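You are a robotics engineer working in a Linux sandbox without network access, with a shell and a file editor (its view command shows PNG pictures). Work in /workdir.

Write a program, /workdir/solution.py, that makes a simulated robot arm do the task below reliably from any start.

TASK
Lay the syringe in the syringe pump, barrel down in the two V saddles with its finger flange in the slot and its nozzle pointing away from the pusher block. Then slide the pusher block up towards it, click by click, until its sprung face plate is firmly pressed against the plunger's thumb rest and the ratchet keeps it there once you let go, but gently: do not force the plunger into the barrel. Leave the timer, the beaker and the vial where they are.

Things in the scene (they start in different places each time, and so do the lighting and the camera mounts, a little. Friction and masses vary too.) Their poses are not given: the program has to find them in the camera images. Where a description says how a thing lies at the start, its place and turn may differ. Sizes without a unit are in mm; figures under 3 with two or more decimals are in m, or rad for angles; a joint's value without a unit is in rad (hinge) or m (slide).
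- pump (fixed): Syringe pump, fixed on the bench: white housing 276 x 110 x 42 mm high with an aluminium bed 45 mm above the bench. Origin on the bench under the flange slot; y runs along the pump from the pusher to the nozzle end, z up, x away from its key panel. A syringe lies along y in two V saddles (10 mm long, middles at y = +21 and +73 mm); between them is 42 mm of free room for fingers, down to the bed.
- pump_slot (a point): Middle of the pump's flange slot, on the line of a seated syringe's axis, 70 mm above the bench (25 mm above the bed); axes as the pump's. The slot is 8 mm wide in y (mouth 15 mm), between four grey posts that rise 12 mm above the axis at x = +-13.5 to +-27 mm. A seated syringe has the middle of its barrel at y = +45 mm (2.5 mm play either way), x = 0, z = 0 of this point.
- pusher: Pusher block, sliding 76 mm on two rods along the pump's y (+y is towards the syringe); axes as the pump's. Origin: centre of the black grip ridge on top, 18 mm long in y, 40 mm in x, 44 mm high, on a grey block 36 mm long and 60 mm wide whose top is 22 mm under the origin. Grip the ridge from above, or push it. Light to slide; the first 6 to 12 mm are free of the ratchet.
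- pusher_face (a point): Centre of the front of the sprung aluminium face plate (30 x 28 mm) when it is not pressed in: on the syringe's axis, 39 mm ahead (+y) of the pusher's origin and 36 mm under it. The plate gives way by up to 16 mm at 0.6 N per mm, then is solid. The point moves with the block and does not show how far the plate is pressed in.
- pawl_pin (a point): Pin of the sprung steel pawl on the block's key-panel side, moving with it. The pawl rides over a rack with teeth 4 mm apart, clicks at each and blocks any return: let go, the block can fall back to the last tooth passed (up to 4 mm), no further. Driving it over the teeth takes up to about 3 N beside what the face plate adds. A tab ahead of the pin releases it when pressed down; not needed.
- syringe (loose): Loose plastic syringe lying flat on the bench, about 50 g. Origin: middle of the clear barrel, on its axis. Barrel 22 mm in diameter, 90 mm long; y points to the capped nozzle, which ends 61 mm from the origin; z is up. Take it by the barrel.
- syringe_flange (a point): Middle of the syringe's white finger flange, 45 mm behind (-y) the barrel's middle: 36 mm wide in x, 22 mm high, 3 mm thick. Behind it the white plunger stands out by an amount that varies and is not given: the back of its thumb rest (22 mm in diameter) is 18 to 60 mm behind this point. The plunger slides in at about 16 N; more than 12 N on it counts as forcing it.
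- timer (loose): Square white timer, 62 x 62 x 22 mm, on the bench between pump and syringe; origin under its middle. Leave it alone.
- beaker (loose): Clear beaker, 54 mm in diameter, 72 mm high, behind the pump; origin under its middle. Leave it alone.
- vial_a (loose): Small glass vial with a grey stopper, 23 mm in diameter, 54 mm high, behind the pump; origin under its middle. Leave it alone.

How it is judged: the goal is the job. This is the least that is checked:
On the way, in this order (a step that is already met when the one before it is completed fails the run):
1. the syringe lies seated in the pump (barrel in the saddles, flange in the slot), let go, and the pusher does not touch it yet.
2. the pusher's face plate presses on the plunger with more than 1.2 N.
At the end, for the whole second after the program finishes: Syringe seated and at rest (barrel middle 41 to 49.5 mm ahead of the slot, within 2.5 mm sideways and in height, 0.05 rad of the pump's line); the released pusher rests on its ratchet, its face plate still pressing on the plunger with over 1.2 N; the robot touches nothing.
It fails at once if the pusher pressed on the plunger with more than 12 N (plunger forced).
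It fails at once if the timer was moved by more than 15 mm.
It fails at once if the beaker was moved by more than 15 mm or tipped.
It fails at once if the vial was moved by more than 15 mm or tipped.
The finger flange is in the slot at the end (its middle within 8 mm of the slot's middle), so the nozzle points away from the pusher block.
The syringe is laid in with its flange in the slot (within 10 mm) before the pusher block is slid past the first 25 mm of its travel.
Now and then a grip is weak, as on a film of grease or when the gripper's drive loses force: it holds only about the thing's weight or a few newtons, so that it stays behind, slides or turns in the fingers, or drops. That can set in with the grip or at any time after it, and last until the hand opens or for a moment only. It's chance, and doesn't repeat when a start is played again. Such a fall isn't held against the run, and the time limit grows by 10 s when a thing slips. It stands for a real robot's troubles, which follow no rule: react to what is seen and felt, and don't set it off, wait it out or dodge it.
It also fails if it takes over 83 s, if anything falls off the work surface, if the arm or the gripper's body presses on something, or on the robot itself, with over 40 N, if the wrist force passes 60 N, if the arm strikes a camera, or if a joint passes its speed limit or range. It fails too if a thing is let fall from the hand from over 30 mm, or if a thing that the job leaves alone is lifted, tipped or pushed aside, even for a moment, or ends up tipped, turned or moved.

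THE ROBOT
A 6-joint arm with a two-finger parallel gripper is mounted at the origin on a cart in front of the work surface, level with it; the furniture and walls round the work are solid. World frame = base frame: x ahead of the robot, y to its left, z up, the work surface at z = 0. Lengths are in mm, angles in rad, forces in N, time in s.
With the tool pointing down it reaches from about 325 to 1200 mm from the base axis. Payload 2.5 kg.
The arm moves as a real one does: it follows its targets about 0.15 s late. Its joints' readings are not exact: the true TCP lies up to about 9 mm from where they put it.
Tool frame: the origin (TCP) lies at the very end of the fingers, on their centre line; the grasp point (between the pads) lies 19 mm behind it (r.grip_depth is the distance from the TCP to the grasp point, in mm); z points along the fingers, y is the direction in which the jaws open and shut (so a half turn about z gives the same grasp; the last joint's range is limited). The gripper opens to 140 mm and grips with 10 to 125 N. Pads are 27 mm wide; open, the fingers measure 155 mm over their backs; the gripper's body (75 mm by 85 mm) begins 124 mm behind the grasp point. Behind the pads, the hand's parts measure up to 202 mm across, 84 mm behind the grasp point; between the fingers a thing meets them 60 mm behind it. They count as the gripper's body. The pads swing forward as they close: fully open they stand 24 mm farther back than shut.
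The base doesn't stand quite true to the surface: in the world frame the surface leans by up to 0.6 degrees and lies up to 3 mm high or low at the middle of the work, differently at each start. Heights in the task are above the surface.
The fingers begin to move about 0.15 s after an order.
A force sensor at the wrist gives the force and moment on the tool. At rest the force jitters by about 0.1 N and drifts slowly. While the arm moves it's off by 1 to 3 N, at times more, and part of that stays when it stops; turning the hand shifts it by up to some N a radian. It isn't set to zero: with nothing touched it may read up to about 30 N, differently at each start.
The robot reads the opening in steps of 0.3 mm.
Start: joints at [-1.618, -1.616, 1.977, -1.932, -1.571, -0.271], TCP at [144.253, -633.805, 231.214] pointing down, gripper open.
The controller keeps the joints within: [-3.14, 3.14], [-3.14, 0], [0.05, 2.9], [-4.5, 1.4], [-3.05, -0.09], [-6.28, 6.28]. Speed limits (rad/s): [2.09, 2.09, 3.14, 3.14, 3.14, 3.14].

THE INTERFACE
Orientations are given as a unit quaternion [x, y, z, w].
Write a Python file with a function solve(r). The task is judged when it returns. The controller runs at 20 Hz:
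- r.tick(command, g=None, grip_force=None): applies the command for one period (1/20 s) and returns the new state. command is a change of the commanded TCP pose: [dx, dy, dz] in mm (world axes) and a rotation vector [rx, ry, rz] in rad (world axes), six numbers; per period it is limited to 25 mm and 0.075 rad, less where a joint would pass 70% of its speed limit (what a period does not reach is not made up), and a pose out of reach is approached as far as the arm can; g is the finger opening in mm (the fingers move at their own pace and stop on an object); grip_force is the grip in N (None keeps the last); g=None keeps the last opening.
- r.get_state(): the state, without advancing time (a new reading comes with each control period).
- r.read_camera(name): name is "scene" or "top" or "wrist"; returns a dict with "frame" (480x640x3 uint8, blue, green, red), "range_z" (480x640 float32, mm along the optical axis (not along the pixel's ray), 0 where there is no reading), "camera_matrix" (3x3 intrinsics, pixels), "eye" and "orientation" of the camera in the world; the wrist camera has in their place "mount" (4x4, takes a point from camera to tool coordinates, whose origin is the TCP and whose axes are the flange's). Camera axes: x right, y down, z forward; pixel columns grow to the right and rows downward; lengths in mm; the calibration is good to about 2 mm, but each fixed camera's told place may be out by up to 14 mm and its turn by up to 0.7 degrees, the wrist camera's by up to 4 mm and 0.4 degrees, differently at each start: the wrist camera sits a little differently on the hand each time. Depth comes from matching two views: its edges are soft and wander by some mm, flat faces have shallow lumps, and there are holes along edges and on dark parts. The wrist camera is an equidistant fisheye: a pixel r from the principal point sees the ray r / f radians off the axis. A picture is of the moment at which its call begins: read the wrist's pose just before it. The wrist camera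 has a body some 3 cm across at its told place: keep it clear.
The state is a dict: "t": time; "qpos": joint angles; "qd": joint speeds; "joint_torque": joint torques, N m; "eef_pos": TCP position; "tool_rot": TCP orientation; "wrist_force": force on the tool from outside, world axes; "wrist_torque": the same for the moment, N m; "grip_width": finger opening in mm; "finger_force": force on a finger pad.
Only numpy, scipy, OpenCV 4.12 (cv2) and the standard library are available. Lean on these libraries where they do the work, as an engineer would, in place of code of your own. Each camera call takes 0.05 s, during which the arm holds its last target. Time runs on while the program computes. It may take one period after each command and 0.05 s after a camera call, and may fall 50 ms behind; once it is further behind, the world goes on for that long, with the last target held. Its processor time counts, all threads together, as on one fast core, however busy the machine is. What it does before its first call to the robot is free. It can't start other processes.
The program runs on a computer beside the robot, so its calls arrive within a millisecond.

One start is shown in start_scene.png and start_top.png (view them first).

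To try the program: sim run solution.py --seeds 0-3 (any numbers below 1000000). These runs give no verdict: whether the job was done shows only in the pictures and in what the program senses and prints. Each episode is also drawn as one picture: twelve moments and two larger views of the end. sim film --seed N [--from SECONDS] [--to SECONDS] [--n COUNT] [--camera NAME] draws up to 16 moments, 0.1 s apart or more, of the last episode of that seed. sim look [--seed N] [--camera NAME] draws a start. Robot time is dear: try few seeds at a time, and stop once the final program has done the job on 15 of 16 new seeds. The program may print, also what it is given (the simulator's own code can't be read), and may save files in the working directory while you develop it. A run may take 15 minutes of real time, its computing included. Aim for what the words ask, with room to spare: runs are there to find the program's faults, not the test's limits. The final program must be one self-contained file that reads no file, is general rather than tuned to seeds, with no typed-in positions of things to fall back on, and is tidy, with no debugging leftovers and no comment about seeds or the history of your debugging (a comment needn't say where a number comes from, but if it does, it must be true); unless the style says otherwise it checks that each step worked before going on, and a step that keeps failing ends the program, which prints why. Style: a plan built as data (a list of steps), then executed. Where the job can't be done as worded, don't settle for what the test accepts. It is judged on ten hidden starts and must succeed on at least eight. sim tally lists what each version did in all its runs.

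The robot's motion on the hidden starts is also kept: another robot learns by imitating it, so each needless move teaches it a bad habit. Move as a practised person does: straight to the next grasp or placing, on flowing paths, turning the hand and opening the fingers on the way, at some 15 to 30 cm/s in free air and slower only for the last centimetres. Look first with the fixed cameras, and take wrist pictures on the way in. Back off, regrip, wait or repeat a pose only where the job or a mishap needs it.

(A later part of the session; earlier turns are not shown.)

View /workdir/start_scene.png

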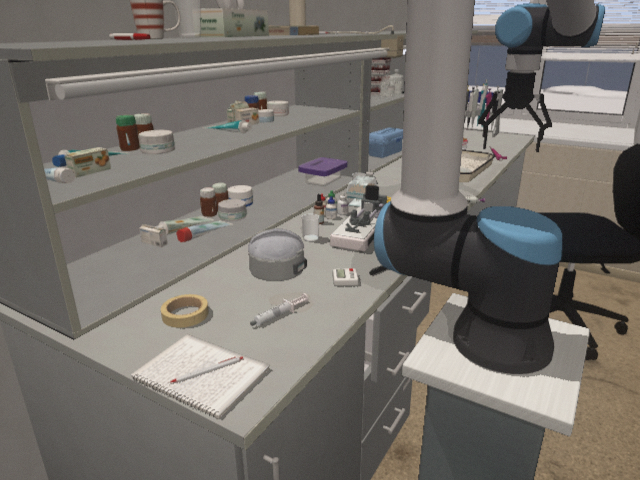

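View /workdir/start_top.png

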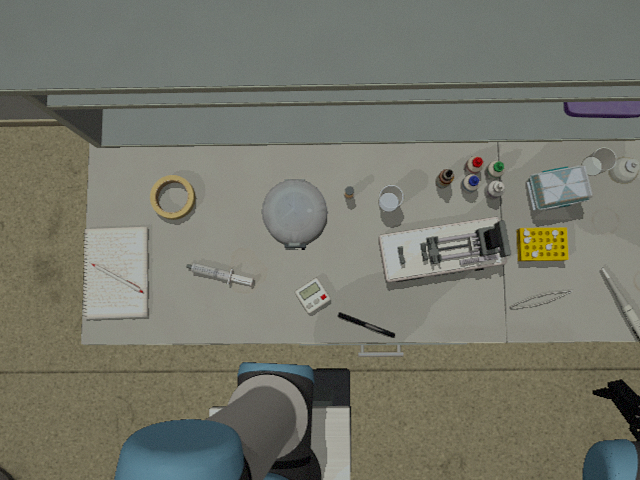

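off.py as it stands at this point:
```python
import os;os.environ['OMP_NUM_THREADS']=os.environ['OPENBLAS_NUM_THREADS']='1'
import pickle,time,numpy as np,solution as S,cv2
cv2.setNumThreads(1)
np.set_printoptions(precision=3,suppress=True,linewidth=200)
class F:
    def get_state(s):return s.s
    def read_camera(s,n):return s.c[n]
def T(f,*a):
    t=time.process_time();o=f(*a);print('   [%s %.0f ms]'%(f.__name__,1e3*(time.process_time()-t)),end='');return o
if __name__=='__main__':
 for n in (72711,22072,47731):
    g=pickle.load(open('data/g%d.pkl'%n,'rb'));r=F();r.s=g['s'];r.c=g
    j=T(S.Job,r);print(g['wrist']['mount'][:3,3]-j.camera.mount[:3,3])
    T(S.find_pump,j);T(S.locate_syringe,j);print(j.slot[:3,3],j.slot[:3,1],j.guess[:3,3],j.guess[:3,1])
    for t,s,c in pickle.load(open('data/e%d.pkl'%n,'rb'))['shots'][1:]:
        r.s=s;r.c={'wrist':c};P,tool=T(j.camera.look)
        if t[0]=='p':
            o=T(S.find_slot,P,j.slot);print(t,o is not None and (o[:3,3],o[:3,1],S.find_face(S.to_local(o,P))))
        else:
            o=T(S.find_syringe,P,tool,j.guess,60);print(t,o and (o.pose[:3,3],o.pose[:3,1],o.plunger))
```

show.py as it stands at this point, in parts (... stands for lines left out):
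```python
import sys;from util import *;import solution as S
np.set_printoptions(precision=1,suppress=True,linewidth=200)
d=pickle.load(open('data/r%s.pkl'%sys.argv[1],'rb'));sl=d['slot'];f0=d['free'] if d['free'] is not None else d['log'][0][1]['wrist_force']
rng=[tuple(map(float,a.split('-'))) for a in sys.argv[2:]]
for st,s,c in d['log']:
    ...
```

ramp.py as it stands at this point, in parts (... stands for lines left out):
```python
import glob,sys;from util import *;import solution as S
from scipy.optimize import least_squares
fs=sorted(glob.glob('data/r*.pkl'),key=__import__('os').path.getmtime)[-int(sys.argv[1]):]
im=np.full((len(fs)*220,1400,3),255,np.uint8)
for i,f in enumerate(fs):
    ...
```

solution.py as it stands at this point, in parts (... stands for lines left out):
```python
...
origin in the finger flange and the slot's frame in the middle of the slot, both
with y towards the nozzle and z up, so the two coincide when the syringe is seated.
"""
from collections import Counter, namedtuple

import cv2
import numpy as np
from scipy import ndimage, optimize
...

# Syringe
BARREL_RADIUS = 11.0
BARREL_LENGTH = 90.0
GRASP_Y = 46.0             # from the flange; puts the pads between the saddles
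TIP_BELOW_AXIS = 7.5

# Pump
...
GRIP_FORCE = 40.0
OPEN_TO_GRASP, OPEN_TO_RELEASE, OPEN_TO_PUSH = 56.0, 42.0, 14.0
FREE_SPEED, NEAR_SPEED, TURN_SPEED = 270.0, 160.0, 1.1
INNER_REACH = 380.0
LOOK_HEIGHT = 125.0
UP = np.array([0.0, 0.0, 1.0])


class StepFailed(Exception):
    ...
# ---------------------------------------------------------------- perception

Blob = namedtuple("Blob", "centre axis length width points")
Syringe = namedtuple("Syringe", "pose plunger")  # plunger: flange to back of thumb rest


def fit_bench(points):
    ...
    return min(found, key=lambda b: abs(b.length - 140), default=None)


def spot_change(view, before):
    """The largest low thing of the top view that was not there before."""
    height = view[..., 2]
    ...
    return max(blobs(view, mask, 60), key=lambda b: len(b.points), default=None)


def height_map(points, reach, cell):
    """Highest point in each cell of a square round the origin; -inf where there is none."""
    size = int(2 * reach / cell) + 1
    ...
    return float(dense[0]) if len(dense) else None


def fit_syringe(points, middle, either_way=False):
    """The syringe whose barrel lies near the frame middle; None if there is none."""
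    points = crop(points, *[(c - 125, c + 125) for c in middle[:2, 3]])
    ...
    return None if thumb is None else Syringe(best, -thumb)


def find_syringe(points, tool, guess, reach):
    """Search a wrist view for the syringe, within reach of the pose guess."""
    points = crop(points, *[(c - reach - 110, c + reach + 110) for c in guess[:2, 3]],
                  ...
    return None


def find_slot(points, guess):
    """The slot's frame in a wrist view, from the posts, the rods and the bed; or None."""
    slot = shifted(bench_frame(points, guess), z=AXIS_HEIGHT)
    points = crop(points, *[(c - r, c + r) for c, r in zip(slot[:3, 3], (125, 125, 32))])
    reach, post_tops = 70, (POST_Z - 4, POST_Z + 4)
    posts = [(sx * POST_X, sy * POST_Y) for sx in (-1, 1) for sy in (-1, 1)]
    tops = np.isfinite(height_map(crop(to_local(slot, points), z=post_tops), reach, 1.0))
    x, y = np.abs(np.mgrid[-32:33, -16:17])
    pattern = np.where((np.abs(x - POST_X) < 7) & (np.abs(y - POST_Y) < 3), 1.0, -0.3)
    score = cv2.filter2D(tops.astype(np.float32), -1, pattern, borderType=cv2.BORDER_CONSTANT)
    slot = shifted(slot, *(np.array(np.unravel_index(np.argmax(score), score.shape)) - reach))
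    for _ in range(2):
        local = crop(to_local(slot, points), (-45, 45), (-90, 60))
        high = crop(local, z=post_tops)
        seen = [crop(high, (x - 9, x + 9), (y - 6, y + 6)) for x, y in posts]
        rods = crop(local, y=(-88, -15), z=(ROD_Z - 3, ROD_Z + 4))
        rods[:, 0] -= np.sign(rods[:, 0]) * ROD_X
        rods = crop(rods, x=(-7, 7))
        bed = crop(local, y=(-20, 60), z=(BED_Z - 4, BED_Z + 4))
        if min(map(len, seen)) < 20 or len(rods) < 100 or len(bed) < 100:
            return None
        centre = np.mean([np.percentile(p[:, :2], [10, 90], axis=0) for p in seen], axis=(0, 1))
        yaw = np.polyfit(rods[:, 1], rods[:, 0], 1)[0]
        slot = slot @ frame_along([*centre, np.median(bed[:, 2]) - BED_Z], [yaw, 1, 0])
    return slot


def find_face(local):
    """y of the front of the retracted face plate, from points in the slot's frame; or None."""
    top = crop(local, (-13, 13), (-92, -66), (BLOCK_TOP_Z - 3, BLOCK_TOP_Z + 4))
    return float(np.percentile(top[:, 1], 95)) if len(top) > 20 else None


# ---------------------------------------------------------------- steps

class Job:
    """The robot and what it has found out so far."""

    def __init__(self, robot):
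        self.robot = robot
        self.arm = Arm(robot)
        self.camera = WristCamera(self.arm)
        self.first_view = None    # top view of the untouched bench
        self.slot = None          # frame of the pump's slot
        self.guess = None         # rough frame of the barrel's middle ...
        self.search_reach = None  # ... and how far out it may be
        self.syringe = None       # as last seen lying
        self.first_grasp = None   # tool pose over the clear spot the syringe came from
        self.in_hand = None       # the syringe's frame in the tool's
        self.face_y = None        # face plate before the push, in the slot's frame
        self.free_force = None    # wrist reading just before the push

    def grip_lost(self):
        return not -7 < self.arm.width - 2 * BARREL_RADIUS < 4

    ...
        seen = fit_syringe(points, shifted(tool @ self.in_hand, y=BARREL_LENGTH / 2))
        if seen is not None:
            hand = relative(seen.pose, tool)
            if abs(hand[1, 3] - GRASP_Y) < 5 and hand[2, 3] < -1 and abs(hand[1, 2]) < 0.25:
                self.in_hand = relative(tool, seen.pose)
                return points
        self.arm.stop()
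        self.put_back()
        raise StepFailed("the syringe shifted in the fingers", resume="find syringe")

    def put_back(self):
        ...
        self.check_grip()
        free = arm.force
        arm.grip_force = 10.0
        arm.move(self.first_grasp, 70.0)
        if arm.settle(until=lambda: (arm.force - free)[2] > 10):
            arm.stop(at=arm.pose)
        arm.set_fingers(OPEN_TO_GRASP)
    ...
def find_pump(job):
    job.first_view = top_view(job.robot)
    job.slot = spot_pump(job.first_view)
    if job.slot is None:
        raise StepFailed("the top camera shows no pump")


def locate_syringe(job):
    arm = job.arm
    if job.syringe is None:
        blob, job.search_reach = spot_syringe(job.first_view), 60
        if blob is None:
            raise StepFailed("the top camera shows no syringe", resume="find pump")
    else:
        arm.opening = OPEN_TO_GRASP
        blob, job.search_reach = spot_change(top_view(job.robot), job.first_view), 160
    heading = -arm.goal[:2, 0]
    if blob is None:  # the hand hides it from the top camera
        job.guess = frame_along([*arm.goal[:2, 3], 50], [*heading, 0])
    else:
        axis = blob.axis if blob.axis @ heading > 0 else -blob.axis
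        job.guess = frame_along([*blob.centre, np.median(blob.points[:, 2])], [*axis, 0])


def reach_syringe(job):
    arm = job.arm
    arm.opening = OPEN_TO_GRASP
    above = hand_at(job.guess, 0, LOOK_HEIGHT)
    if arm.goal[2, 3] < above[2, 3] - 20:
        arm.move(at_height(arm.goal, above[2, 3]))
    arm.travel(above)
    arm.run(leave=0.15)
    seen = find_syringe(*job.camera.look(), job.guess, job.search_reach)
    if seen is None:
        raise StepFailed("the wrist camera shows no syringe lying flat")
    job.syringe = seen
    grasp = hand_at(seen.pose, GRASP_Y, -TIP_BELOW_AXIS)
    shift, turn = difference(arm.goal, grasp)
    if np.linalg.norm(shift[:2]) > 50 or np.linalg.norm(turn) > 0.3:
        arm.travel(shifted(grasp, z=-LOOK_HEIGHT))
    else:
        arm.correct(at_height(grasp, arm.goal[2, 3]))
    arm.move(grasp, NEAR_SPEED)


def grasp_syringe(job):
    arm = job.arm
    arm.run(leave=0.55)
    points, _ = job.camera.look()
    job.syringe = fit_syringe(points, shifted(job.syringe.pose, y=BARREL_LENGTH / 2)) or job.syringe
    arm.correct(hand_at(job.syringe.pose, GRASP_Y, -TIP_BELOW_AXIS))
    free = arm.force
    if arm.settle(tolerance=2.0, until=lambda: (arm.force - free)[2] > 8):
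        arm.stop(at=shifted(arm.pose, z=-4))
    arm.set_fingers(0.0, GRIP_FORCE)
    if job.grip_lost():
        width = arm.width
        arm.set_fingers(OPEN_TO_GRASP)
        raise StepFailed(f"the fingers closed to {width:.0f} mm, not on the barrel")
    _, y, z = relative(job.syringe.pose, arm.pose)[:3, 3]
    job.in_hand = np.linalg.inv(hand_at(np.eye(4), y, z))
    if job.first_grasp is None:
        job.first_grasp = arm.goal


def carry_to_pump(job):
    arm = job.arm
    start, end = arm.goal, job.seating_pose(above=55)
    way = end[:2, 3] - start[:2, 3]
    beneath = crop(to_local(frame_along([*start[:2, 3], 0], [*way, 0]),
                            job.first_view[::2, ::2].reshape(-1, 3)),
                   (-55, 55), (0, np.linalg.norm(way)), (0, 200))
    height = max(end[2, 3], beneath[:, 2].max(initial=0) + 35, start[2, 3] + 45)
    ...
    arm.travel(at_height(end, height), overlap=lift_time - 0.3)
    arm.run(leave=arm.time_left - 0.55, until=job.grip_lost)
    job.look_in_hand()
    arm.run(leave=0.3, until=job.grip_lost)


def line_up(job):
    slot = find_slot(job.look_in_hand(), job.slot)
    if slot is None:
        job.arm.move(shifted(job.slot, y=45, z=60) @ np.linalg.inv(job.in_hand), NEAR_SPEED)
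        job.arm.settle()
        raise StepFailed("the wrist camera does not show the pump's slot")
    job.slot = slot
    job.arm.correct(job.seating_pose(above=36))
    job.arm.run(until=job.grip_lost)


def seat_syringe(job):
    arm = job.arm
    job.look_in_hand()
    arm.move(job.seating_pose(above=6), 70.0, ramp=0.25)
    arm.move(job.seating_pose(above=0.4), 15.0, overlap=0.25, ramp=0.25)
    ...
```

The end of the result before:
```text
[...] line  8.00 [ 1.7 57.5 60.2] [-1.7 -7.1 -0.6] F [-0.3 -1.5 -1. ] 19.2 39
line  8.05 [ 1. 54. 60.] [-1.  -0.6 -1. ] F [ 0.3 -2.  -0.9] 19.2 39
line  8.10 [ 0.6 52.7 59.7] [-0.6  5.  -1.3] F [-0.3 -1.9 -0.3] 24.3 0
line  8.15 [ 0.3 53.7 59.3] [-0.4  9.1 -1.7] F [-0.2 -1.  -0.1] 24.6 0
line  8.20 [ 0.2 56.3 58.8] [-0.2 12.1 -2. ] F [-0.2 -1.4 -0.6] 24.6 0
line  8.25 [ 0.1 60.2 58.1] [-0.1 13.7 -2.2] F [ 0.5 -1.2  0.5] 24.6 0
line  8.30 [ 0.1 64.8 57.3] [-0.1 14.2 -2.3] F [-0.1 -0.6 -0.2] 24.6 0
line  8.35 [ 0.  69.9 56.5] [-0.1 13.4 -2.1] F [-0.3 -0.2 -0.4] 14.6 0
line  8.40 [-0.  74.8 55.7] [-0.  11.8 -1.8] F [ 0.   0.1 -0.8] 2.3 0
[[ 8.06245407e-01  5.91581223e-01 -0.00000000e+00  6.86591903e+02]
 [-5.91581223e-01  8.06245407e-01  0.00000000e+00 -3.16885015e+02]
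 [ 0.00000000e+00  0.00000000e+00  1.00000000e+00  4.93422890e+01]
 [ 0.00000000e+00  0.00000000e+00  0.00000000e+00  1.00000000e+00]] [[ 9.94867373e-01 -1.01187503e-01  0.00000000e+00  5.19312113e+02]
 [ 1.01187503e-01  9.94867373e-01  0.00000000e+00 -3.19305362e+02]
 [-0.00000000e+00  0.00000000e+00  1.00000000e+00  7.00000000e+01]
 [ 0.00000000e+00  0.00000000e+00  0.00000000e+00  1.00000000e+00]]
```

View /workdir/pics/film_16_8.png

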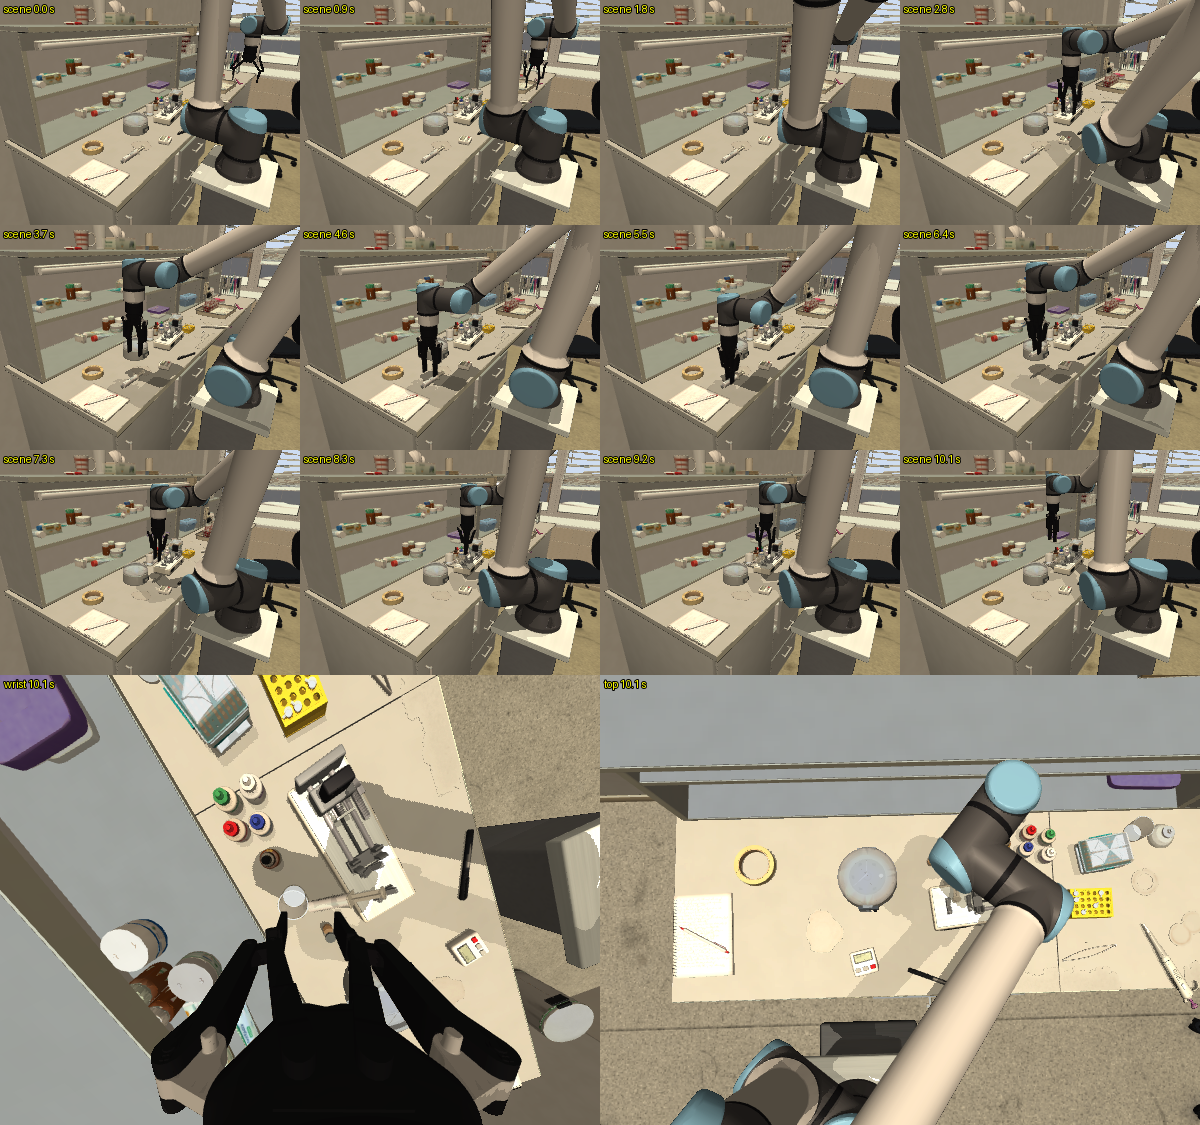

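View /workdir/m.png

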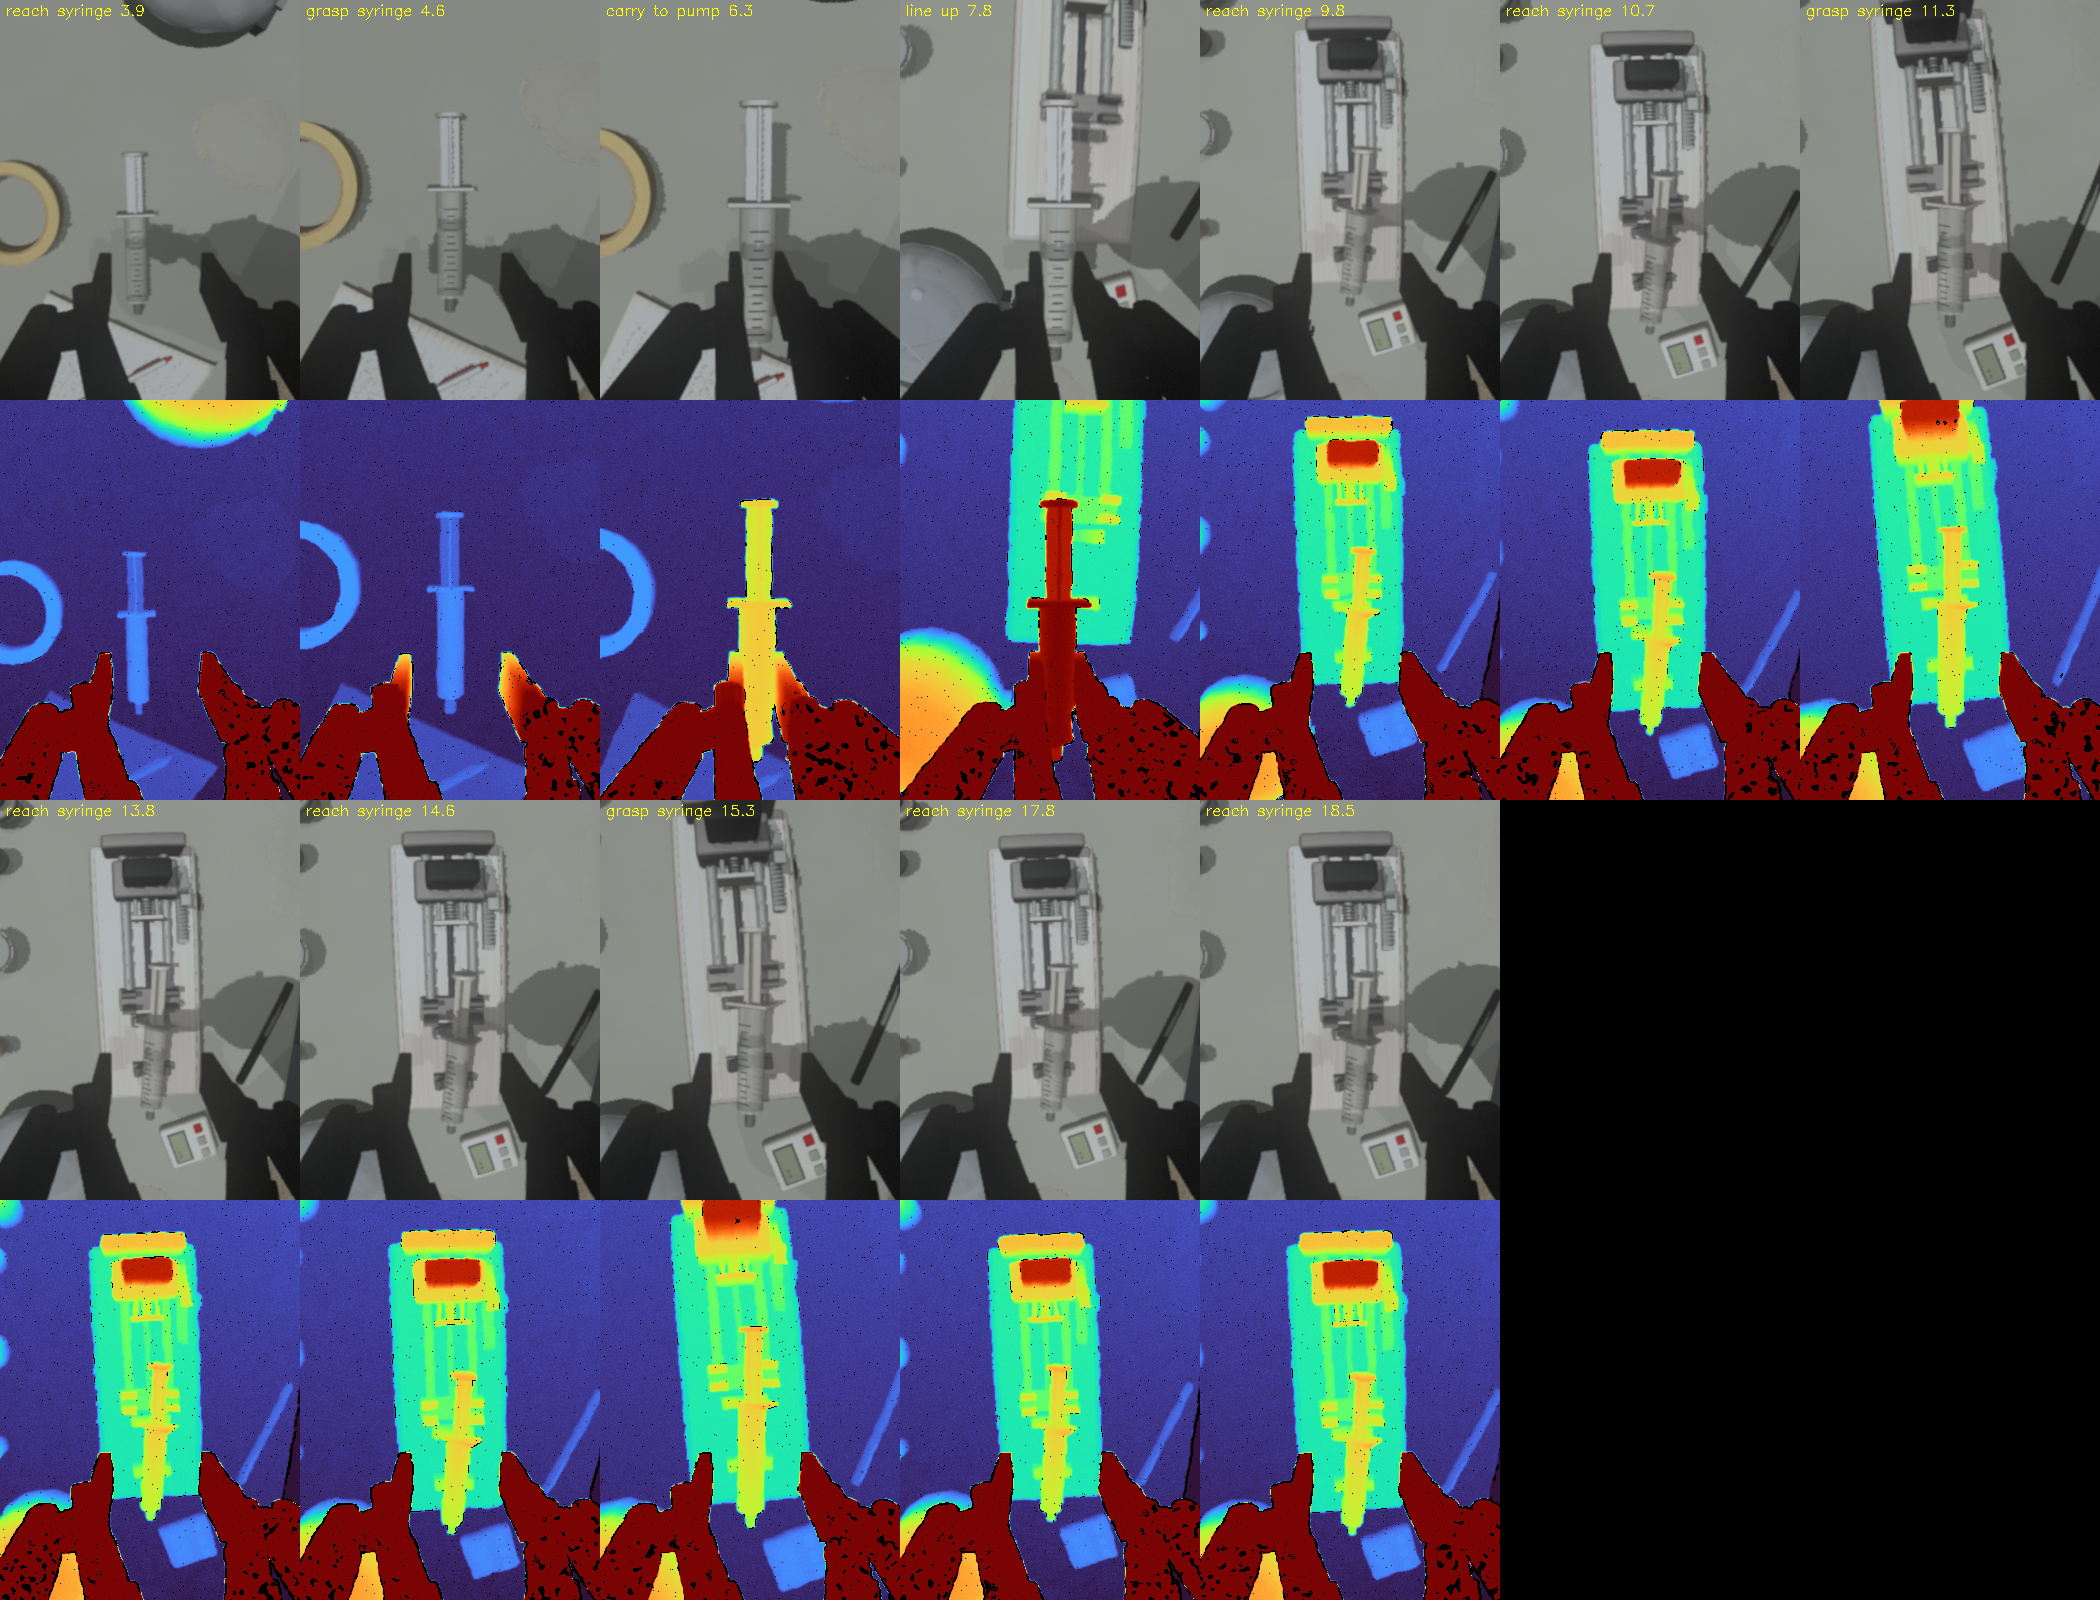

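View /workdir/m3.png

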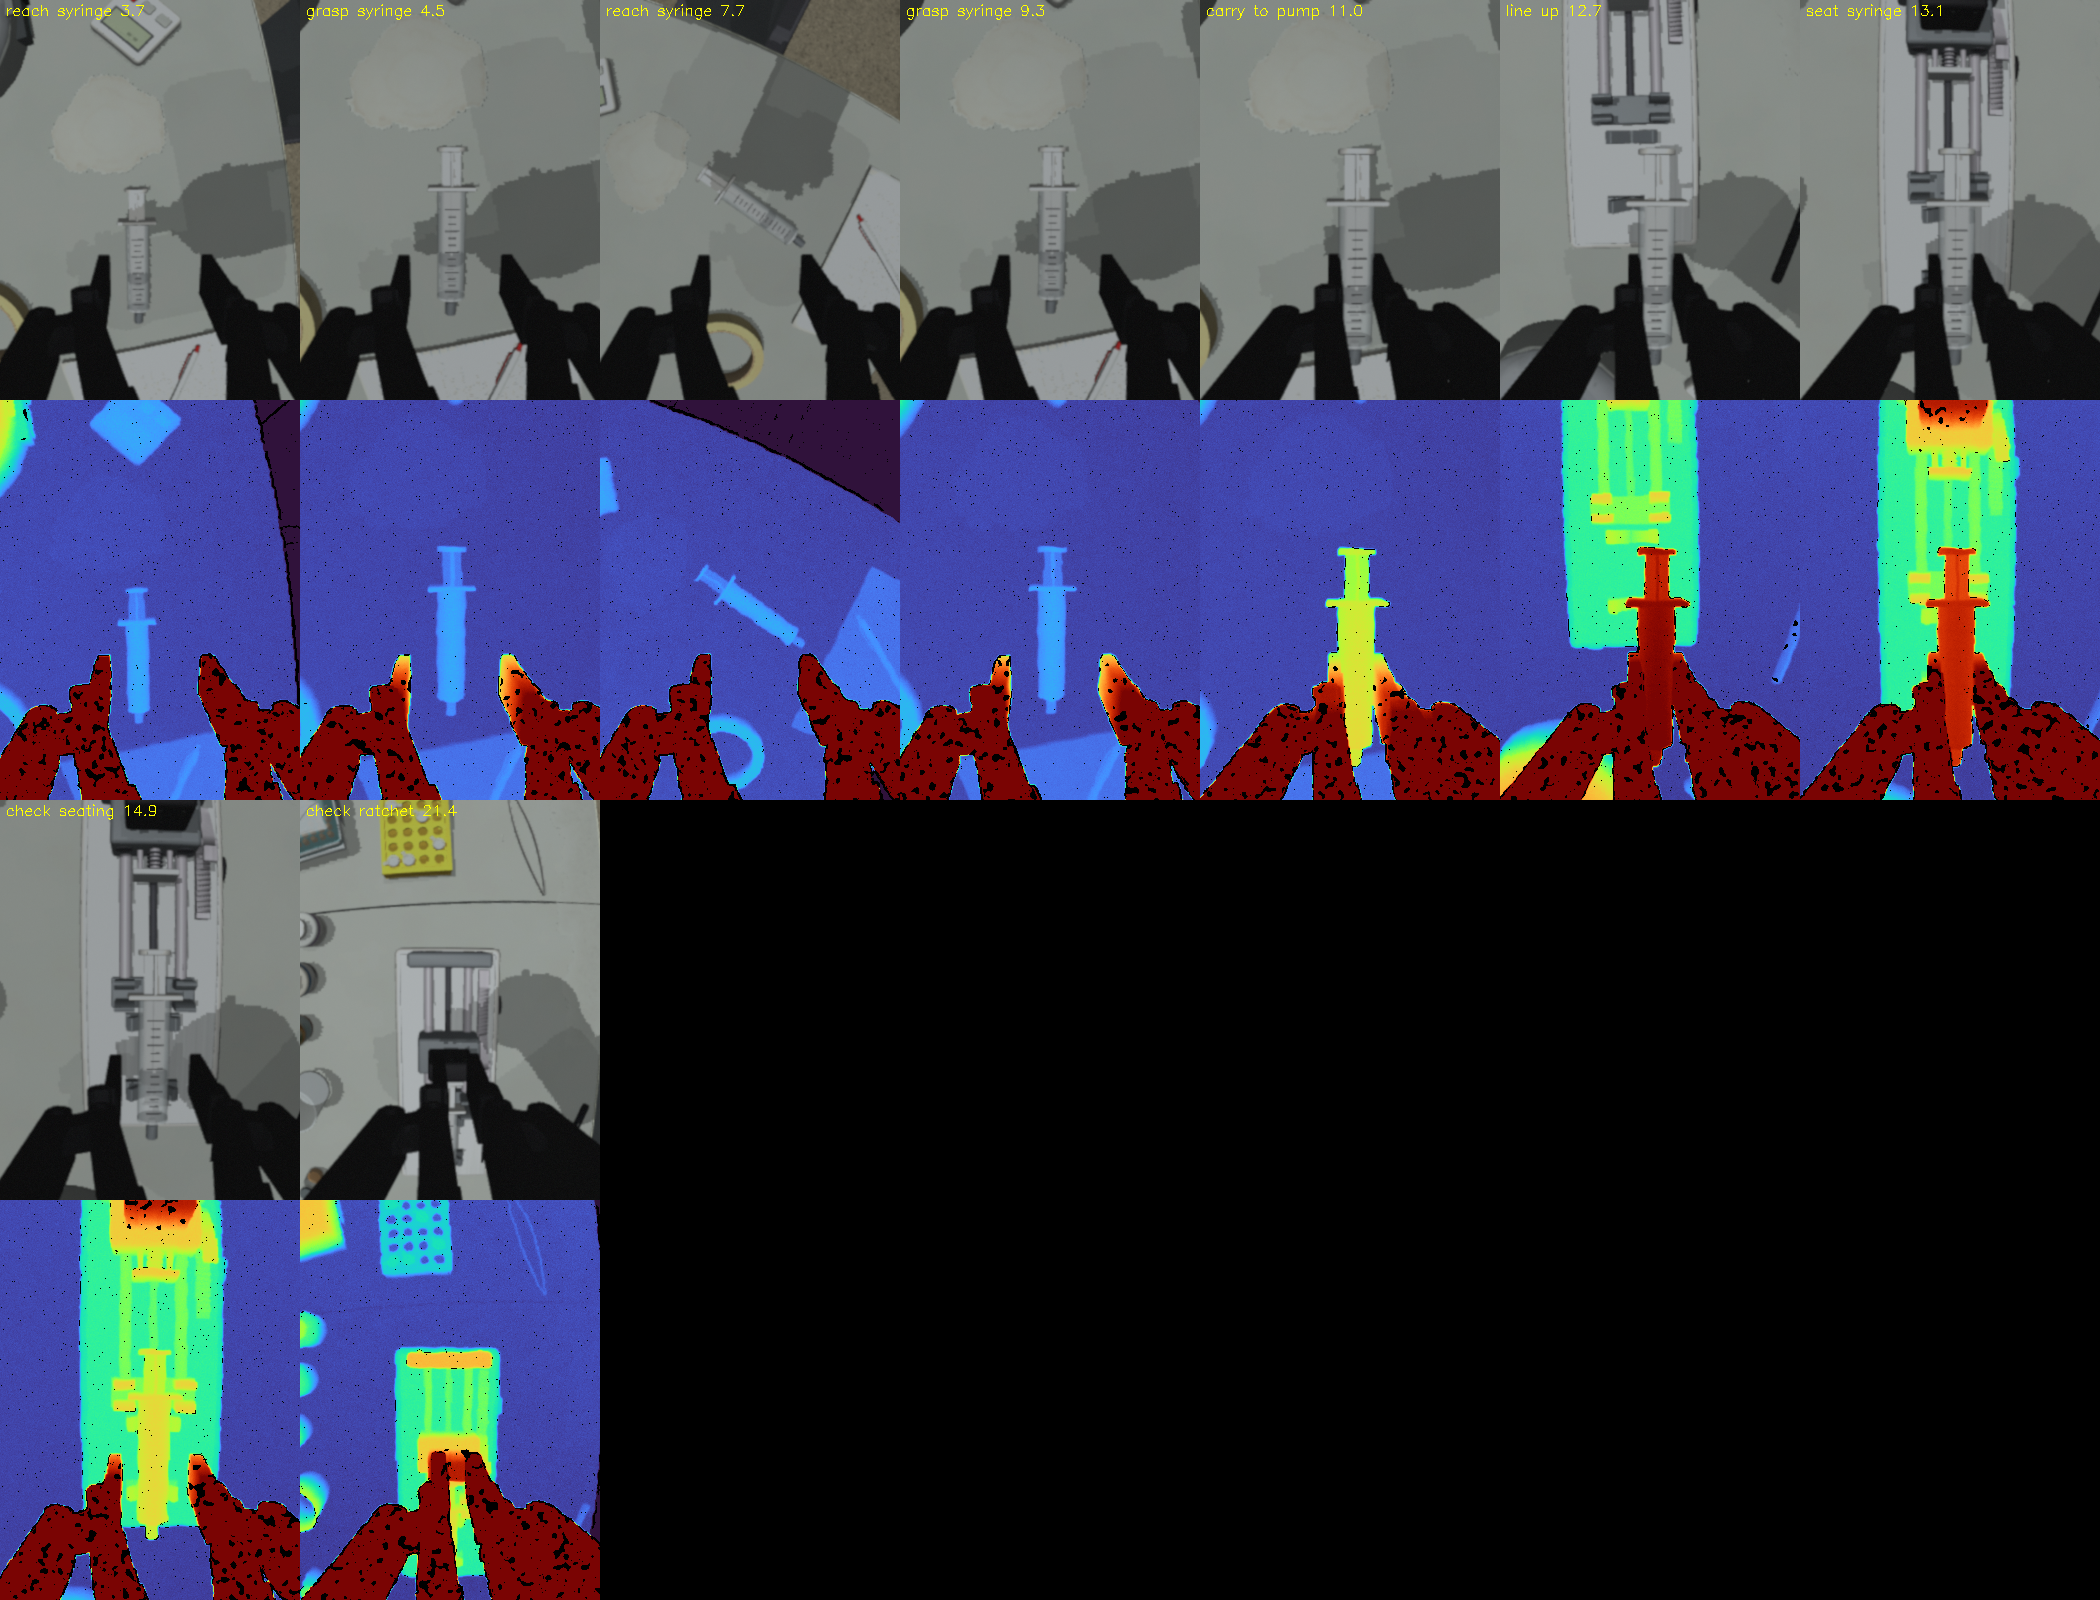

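```bash
cd /workdir; python3 - <<'E'
s=open('solution.py').read()
def rep(a,b):
    global s
    assert s.count(a)==1,(s.count(a),a);s=s.replace(a,b)
def between(a,b,new):
    global s
    i=s.index(a);j=s.index(b,i);s=s[:i]+new+s[j:]
rep('''Syringe = namedtuple("Syringe", "pose plunger")  # plunger: flange to back of thumb rest
''','''# plunger: from the flange to the back of the thumb rest; roll: the flange's turn about y
Syringe = namedtuple("Syringe", "pose plunger roll")
''')
between("def spot_change","def height_map",'''def spot_shelves(view, slot):
    """x of the front of whatever overhangs the bench behind the pump."""
    tall = crop(view[::3, ::3].reshape(-1, 3), x=(slot[0, 3], np.inf), z=(250, 900))
    return np.percentile(tall[:, 0], 1) if len(tall) > 100 else np.inf


''')
between("def fit_syringe","def find_syringe",'''def flange_station(local):
    """Support for a flange behind the barrel's middle, and its y, from points in that frame."""
    upper = crop(local, y=(-80, 10), z=(2, 22))
    radius = np.hypot(upper[:, 0], upper[:, 2])
    wings = upper[(radius > 13) & (radius < 21), 1]
    skin = upper[np.abs(radius - BARREL_RADIUS) < 1, 1]
    stations = np.arange(-62.0, -28.0, 0.5)[:, None]
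    distance = np.abs(wings - stations)
    support = (distance < 2).sum(axis=1) - (np.abs(distance - 3.5) < 1).sum(axis=1)
    ahead, behind = [(np.abs(skin - stations - d) < 5).sum(axis=1) for d in (9, -9)]
    support[behind >= 0.6 * ahead] = 0  # the barrel ends at the flange
    peak = np.argmax(support)
    return (support[peak], np.median(wings[distance[peak] < 3])) if support[peak] > 0 else (0, 0)


def flange_roll(local):
    """The turn about y that best lays the flange's outline on points in the syringe's frame."""
    x, _, z = crop(local, (-22, 22), (-2, 2), (0, 22)).T
    rolls = np.radians(np.arange(-90, 90, 3))
    turned = (x + 1j * z) * np.exp(1j * rolls[:, None])
    outside = np.maximum(np.abs(turned.real) - FLANGE_HALF_WIDTH,
                         np.abs(turned.imag) - BARREL_RADIUS)
    return rolls[np.argmin(np.abs(np.clip(outside, -2, 4)).sum(axis=1))]


def fit_syringe(points, middle, either_way=False):
    """The syringe whose barrel lies near the frame middle; None if there is none."""
    points = crop(points, *[(c - 130, c + 130) for c in middle[:2, 3]])
    points = points[np.abs(to_local(middle, points)[:, 0]) < 35]
    middle = fit_barrel(points, middle)
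    if middle is None:
        return None
    best, best_support = None, 8
    for frame in [middle, middle @ np.diag([-1.0, -1, 1, 1])][:1 + either_way]:
        support, y = flange_station(to_local(frame, points))
        local = to_local(shifted(frame, y=y), points)
        thumb = thumb_rest(local)
        if support > best_support and thumb is not None:
            best, best_support = Syringe(shifted(frame, y=y), -thumb, flange_roll(local)), support
    return best


def choose_grasp(points, syringe):
    """The tool pose on the barrel, nearest the usual one, at which the pads have room."""
    near = crop(points, *[(c - 110, c + 110) for c in syringe.pose[:2, 3]])
    near = crop(to_local(syringe.pose, near), (-38, 38), (5, 95), (-TIP_BELOW_AXIS, 20))
    near = near[np.abs(near[:, 0]) > BARREL_RADIUS + 4]

    def cost(place):
        y, z = place
        blocking = np.sum((np.abs(near[:, 1] - y) < PAD_HALF_WIDTH + 2) & (near[:, 2] > z + 1))
        return max(blocking - 25, 0) + abs(y - GRASP_Y) + 4 * (z + TIP_BELOW_AXIS)

    places = [(GRASP_Y + dy, z) for dy in range(-26, 27, 2) for z in (-TIP_BELOW_AXIS, -4.5)]
    return hand_at(syringe.pose, *min(places, key=cost))


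''')
between("def find_slot","def find_face",'''def find_slot(points, guess):
    """The slot's frame in a wrist view, from the posts, the rods and the bed; or None."""
    slot = shifted(bench_frame(points, guess), z=AXIS_HEIGHT)
    points = crop(points, *[(c - r, c + r) for c, r in zip(slot[:3, 3], (125, 125, 32))])
    reach, post_tops, rod_tops = 80, (POST_Z - 4, POST_Z + 4), (ROD_Z - 3, ROD_Z + 4)
    x, y = np.mgrid[-32:33, -32:33]
    post_shape = (np.abs(np.abs(x) - POST_X) < 7) & (np.abs(np.abs(y) - POST_Y) < 3)
    rod_shape = (np.abs(np.abs(x) - ROD_X) < 4) & (y < -14)
    local, score = to_local(slot, points), 0
    for band, pattern in ((post_tops, 1.3 * post_shape - 0.3), (rod_tops, 0.5 * rod_shape)):
        seen = np.isfinite(height_map(crop(local, z=band), reach, 1.0)).astype(np.float32)
        score = score + cv2.filter2D(seen, -1, pattern, borderType=cv2.BORDER_CONSTANT)
    slot = shifted(slot, *(np.array(np.unravel_index(np.argmax(score), score.shape)) - reach))
    for _ in range(2):
        local = crop(to_local(slot, points), (-45, 45), (-90, 60))
        offsets = post_offsets(crop(local, z=post_tops))
        rods = crop(local, y=(-88, -15), z=rod_tops)
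        rods[:, 0] -= np.sign(rods[:, 0]) * ROD_X
        rods = crop(rods, x=(-7, 7))
        bed = crop(local, y=(-20, 60), z=(BED_Z - 4, BED_Z + 4))
        if len(offsets) < 2 or len(rods) < 100 or len(bed) < 100:
            return None
        yaw = np.polyfit(rods[:, 1], rods[:, 0], 1)[0]
        slot = slot @ frame_along([*np.mean(offsets, axis=0), np.median(bed[:, 2]) - BED_Z],
                                  [yaw, 1, 0])
    return slot


def post_offsets(tops):
    """Offsets from their places of those posts whose tops the held syringe does not hide."""
    offsets = []
    for x, y in product((-POST_X, POST_X), (-POST_Y, POST_Y)):
        top = crop(tops, (x - 10, x + 10), (y - 6, y + 6))[:, :2]
        if len(top) > 20:
            low, high = np.percentile(top, [10, 90], axis=0)
            if np.all(high - low > (9.5, 3.0)):
                offsets.append((low + high) / 2 - (x, y))
    return offsets


''')
rep("from collections import Counter, namedtuple\n","from collections import Counter, namedtuple\nfrom itertools import product\n")
rep("BARREL_LENGTH = 90.0\n","BARREL_LENGTH = 90.0\nFLANGE_HALF_WIDTH = 18.0\n")
rep("INNER_REACH = 380.0\n","INNER_REACH = 380.0\nWRIST_BEHIND_TCP, WRIST_ROOM = 400.0, 75.0\n")
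rep("LOOK_HEIGHT = 125.0\n","LOOK_HEIGHT = 125.0\nSEARCH_STATIONS = (0, 110, -110, 220)  # back along the way carried, from where a grip was lost\n")
between("        self.guess = None ","        self.syringe = None",'''        self.shelf_x = None       # front of the shelves
        self.guess = None         # rough frame of the barrel's middle ...
        self.search_reach = None  # ... and how far out it may be
        self.search = []          # guesses left to try for a lost syringe
''')
rep('''    def grip_lost(self):''','''    def clear_of_shelves(self, tool):
        return shifted(tool, z=-WRIST_BEHIND_TCP)[0, 3] < self.shelf_x - WRIST_ROOM

    def grip_lost(self):''')
rep('''    if job.slot is None:
        raise StepFailed("the top camera shows no pump")
''','''    if job.slot is None:
        raise StepFailed("the top camera shows no pump")
    job.shelf_x = spot_shelves(job.first_view, job.slot)
''')
rep('''            if abs(hand[1, 3] - GRASP_Y) < 5 and hand[2, 3] < -1 and abs(hand[1, 2]) < 0.25:
''','''            if abs(hand[1, 3] - GRASP_Y) < 5 and abs(hand[1, 2]) < 0.25 and abs(seen.roll) < 0.3:
''')
rep('"the syringe shifted in the fingers"','"the syringe sat askew in the fingers"')
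between("def locate_syringe","def carry_to_pump",'''def locate_syringe(job):
    arm = job.arm
    if job.syringe is None:
        blob = spot_syringe(job.first_view)
        if blob is None:
            raise StepFailed("the top camera shows no syringe", resume="find pump")
        axis = blob.axis if blob.axis @ arm.goal[:2, 0] < 0 else -blob.axis
        job.guess, job.search_reach = frame_along([*blob.centre, BARREL_RADIUS], [*axis, 0]), 60
        return
    # The arm hides a lost syringe from the top camera, so the wrist camera searches for it.
    if not job.search:
        here = frame_along([*arm.goal[:2, 3], 45], job.slot[:3, 1])
        job.search = [shifted(here, y=y) for y in SEARCH_STATIONS]
    job.guess, job.search_reach = job.search.pop(0), 200


def reach_syringe(job):
    arm = job.arm
    arm.opening = OPEN_TO_GRASP
    above = hand_at(job.guess, 0, LOOK_HEIGHT)
    if arm.goal[2, 3] < above[2, 3] - 20:
        arm.move(at_height(arm.goal, above[2, 3]))
    arm.travel(above, overlap=0.6)
    arm.run(leave=0.15)
    points, tool = job.camera.look()
    seen = find_syringe(points, tool, job.guess, job.search_reach)
    if seen is None:
        arm.settle()
        raise StepFailed("the wrist camera shows no syringe")
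    job.syringe, job.search = seen, []
    grasp = choose_grasp(points, seen)
    above = shifted(grasp, z=min(grasp[2, 3] - arm.goal[2, 3], -100))
    if not (job.clear_of_shelves(grasp) and job.clear_of_shelves(above)):
        raise StepFailed("the syringe lies too close to the shelves to be reached")
    shift, turn = difference(arm.goal, above)
    if np.linalg.norm(shift) > 50 or np.linalg.norm(turn) > 0.3:
        arm.travel(above)
    else:
        arm.correct(above)
    arm.move(grasp, NEAR_SPEED)


def grasp_syringe(job):
    arm = job.arm
    arm.run(leave=0.55)
    seen = fit_syringe(job.camera.look()[0], shifted(job.syringe.pose, y=BARREL_LENGTH / 2))
    if seen is not None:
        arm.correct(seen.pose @ relative(job.syringe.pose, arm.goal))
        job.syringe = seen
    free = arm.force
    if arm.settle(tolerance=2.0, until=lambda: (arm.force - free)[2] > 8):
        arm.stop(at=shifted(arm.pose, z=-4))
    arm.set_fingers(0.0, GRIP_FORCE)
    if job.grip_lost():
        width = arm.width
        arm.set_fingers(OPEN_TO_GRASP)
        raise StepFailed(f"the fingers closed to {width:.0f} mm, not on the barrel")
    _, y, z = relative(job.syringe.pose, arm.pose)[:3, 3]
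    job.in_hand = np.linalg.inv(hand_at(np.eye(4), y, z))
    if job.first_grasp is None:
        job.first_grasp = arm.goal


''')
between("def line_up","def seat_syringe",'''def line_up(job):
    arm = job.arm
    slot = find_slot(job.look_in_hand(), job.slot)
    if slot is None:
        if arm.time_left == 0:
            arm.move(shifted(arm.goal, x=-25), NEAR_SPEED)
        arm.run(until=job.grip_lost)
        raise StepFailed("the wrist camera does not show the pump's slot")
    job.slot = slot
    arm.correct(job.seating_pose(above=36))
    arm.run(leave=0.1, until=job.grip_lost)


''')
rep('''    arm.run(leave=0.3, until=job.grip_lost)
''','''    arm.run(leave=0.3, until=job.grip_lost)
    job.check_grip()
''')
rep('''        arm.move(self.first_grasp, 70.0)
        if arm.settle(until=lambda: (arm.force - free)[2] > 10):''','''        arm.move(shifted(self.first_grasp, z=-22), 100.0)
        arm.move(shifted(self.first_grasp, z=-4), 15.0)
        if arm.settle(until=lambda: (arm.force - free)[2] > 8):''')
open('solution.py','w').write(s)
E
cat > replay.py <<'E'
from off import *
import glob,sys
np.set_printoptions(precision=2)
fs=['data/r%s.pkl'%a for a in sys.argv[1:]] or sorted(glob.glob('data/r*.pkl'),key=os.path.getmtime)
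for f in fs:
    d=pickle.load(open(f,'rb'));r=F();sh=d['shots'];r.s=sh[0][2];r.c={'wrist':sh[0][3],'top':sh[1][3]}
    j=S.Job(r);S.find_pump(j);S.locate_syringe(j);print(f,sh[0][3]['mount'][:3,3]-j.camera.mount[:3,3],round(j.shelf_x));n=0;o=None
    fm=lambda o:o and '%s L %.1f roll %.2f'%(o.pose[:3,3],o.plunger,o.roll)
    for st,nm,s,c in sh[2:]:
        if nm!='wrist':continue
        r.s=s;r.c={'wrist':c};P,tool=j.camera.look();k=st.split()[0];t=time.process_time();out=''
        if k=='reach':
            o=S.find_syringe(P,tool,j.guess if n==0 else S.frame_along([*tool[:2,3],45],j.slot[:3,1]),200 if n else 60);n+=1
            out=fm(o),o and S.relative(o.pose,S.choose_grasp(P,o))[:3,3]
        elif k=='grasp' and o: out=fm(S.fit_syringe(P,S.shifted(o.pose,y=45)))
        elif k in('carry','line','seat'):
            h=S.fit_syringe(P,S.shifted(tool@np.linalg.inv(S.hand_at(np.eye(4),46,-7)),y=45));out=h and '%s L %.1f roll %.2f'%(S.relative(h.pose,tool)[:3,3],h.plunger,h.roll)
            if k=='line':
                sl=S.find_slot(P,j.slot);out=out,sl is not None and (S.relative(d['slot'],sl)[:3,3],round(S.relative(d['slot'],sl)[0,1],3))
        else: continue
        print('   ',k,out,'%.0fms'%(1e3*(time.process_time()-t)))
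E
python3 replay.py
```

```text
data/r73050.pkl [-1.43  0.29 -2.29] 693
    reach ('[442.76 175.89  19.82] L 36.4 roll 0.05', array([ 0. , 46. , -7.5])) 25ms
    grasp [442.45 176.57  19.07] L 36.4 roll 0.00 11ms
    carry [ 0.05 45.98 -6.7 ] L 36.5 roll 0.00 13ms
    line ('[ 0.1  46.12 -6.69] L 35.9 roll 0.00', (array([-0.24, -0.21, -0.  ]), np.float64(0.0))) 26ms
    seat [-0.09 46.08 -6.64] L 36.4 roll 0.00 12ms
data/r16639.pkl [-0.97 -3.39 -1.68] 682
    reach ('[441.03  74.34  16.46] L 37.0 roll 0.00', array([-0. , 46. , -7.5])) 28ms
    grasp [440.95  74.5   15.28] L 36.2 roll 0.00 15ms
    carry [-0.05 46.12 -6.55] L 35.7 roll 0.00 14ms
    line ('[ 0.04 46.16 -6.62] L 35.8 roll 0.00', (array([-0.31, -0.  ,  0.  ]), np.float64(-0.001))) 30ms
    seat [-0.06 46.28 -6.51] L 35.2 roll 0.05 13ms
data/r67942.pkl [3.5  0.33 0.26] 685
    reach ('[458.82   5.93  15.13] L 57.3 roll 0.05', array([-0. , 46. , -7.5])) 31ms
    grasp [459.22   6.32  14.31] L 57.4 roll 0.00 18ms
    carry [-0.04 45.92 -6.78] L 57.7 roll 0.00 18ms
    line ('[ 0.13 46.12 -6.73] L 57.2 roll 0.00', (array([-0.6 , -0.01,  0.  ]), np.float64(0.001))) 32ms
    seat [ 0.19 46.04 -6.61] L 57.2 roll 0.00 16ms
data/r80137.pkl [ 0.82 -0.65 -2.81] 681
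    reach ('[475.46 184.14  13.12] L 28.8 roll -0.05', array([ 0. , 46. , -7.5])) 33ms
    grasp [475.52 185.23  12.37] L 29.4 roll 0.00 16ms
    carry [ 0.07 46.66 -6.65] L 28.1 roll 0.00 18ms
    line ('[-0.15 46.59 -6.73] L 28.2 roll 0.00', (array([ 0.,  0., -0.]), np.float64(-0.001))) 34ms
    seat [-0.08 46.73 -6.63] L 28.0 roll 0.00 13ms
data/r45428.pkl [ 1.61 -0.45  2.08] 681
    reach ('[443.23  54.39  18.79] L 22.5 roll 0.05', array([ 0. , 46. , -7.5])) 24ms
    grasp [443.98  54.61  18.08] L 22.1 roll 0.00 12ms
    carry [-0.08 45.64 -6.71] L 22.9 roll 0.00 12ms
    line ('[-0.11 45.59 -6.66] L 22.5 roll 0.00', (array([-0., -0.,  0.]), np.float64(-0.0))) 23ms
    seat [-0.21 45.52 -6.63] L 23.1 roll 0.00 11ms
data/r47169.pkl [-2.09  0.11 -0.58] 693
    reach ('[425.33 163.37  15.44] L 48.1 roll 0.00', array([ 0. , 46. , -7.5])) 22ms
    grasp [425.   164.23  15.15] L 48.1 roll -0.05 11ms
    carry [ 0.14 46.18 -6.74] L 47.1 roll 0.00 12ms
    line ('[ 0.06 46.15 -6.67] L 47.2 roll 0.00', False) 21ms
    seat [ 0.23 45.39 -4.44] L 48.0 roll 0.00 12ms
data/r60394.pkl [ 0.46  0.54 -4.04] 687
    reach ('[459.35 170.07  18.3 ] L 31.1 roll 0.00', array([ 0. , 48. , -7.5])) 23ms
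    grasp [459.38 170.71  17.54] L 30.9 roll 0.00 11ms
    reach ('[460.58 170.01  18.54] L 30.9 roll 0.16', array([ 0. , 46. , -7.5])) 32ms
    grasp [459.43 170.84  17.85] L 31.2 roll 0.00 11ms
    carry [ 0.21 45.39 -5.58] L 30.5 roll 0.00 12ms
    line ('[-0.08 45.24 -5.57] L 30.7 roll 0.00', (array([ 0., -0.,  0.]), np.float64(0.0))) 23ms
    seat [ 0.01 45.36 -5.54] L 30.5 roll 0.00 11ms
data/r35057.pkl [ 0.42 -1.43 -2.21] 681
    reach ('[450.51 173.18  17.21] L 26.0 roll 0.05', array([ 0. , 46. , -7.5])) 23ms
    grasp [451.42 173.36  17.  ] L 26.1 roll 0.00 12ms
    carry [-0.17 46.52 -6.98] L 26.2 roll 0.00 12ms
    reach ('[442.03  91.49  16.37] L 25.5 roll 0.00', array([ 0. , 46. , -7.5])) 32ms
    grasp [442.93  92.62  16.3 ] L 26.4 roll 0.00 12ms
    carry [-0.01 46.41 -6.84] L 25.9 roll 0.00 12ms
    line ('[ 0.02 46.51 -6.84] L 26.2 roll 0.00', (array([-0.12,  0.14,  0.  ]), np.float64(-0.0))) 26ms
    seat [-0.01 46.29 -6.82] L 25.9 roll 0.00 12ms
data/r92337.pkl [-0.24 -1.76 -2.15] 688
    reach ('[445.69 151.74  14.88] L 54.2 roll -0.10', array([ 0. , 46. , -7.5])) 22ms
    grasp [446.22 152.98  14.41] L 54.8 roll 0.00 11ms
    carry [-0.05 46.29 -6.59] L 54.2 roll 0.00 11ms
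    line ('[-0.04 46.44 -6.57] L 53.9 roll 0.00', False) 21ms
data/r5227.pkl [ 0.88  1.15 -2.05] 702
    reach ('[534.13 192.5   13.46] L 58.1 roll 0.00', array([ 0. , 46. , -7.5])) 26ms
    grasp [534.15 193.45  13.55] L 58.4 roll 0.00 12ms
    carry [-0.2  45.85 -6.81] L 58.0 roll 0.00 12ms
    line ('[-0.11 45.88 -6.81] L 58.0 roll 0.00', (array([-6.87, -7.86,  5.95]), np.float64(-0.014))) 24ms
    reach ('[ 479.09 -222.52   82.6 ] L 57.7 roll 0.52', array([ 0. , 36. , -7.5])) 66ms
    reach ('[ 478.89 -222.33   81.85] L 57.7 roll 0.58', array([ 0. , 36. , -7.5])) 45ms
    grasp [ 479.29 -220.96   82.32] L 58.3 roll 0.58 11ms
    reach ('[ 478.92 -222.44   82.39] L 57.6 roll 0.63', array([ 0. , 36. , -7.5])) 40ms
    reach ('[ 479.1  -222.08   81.93] L 58.1 roll 0.58', array([ 0. , 34. , -7.5])) 55ms
    grasp [ 479.43 -220.88   82.68] L 58.2 roll 0.58 10ms
    reach ('[ 478.67 -221.9    82.11] L 57.9 roll 0.63', array([ 0. , 36. , -7.5])) 39ms
    reach ('[ 478.85 -222.47   81.9 ] L 57.7 roll 0.58', array([ 0. , 36. , -7.5])) 42ms
```

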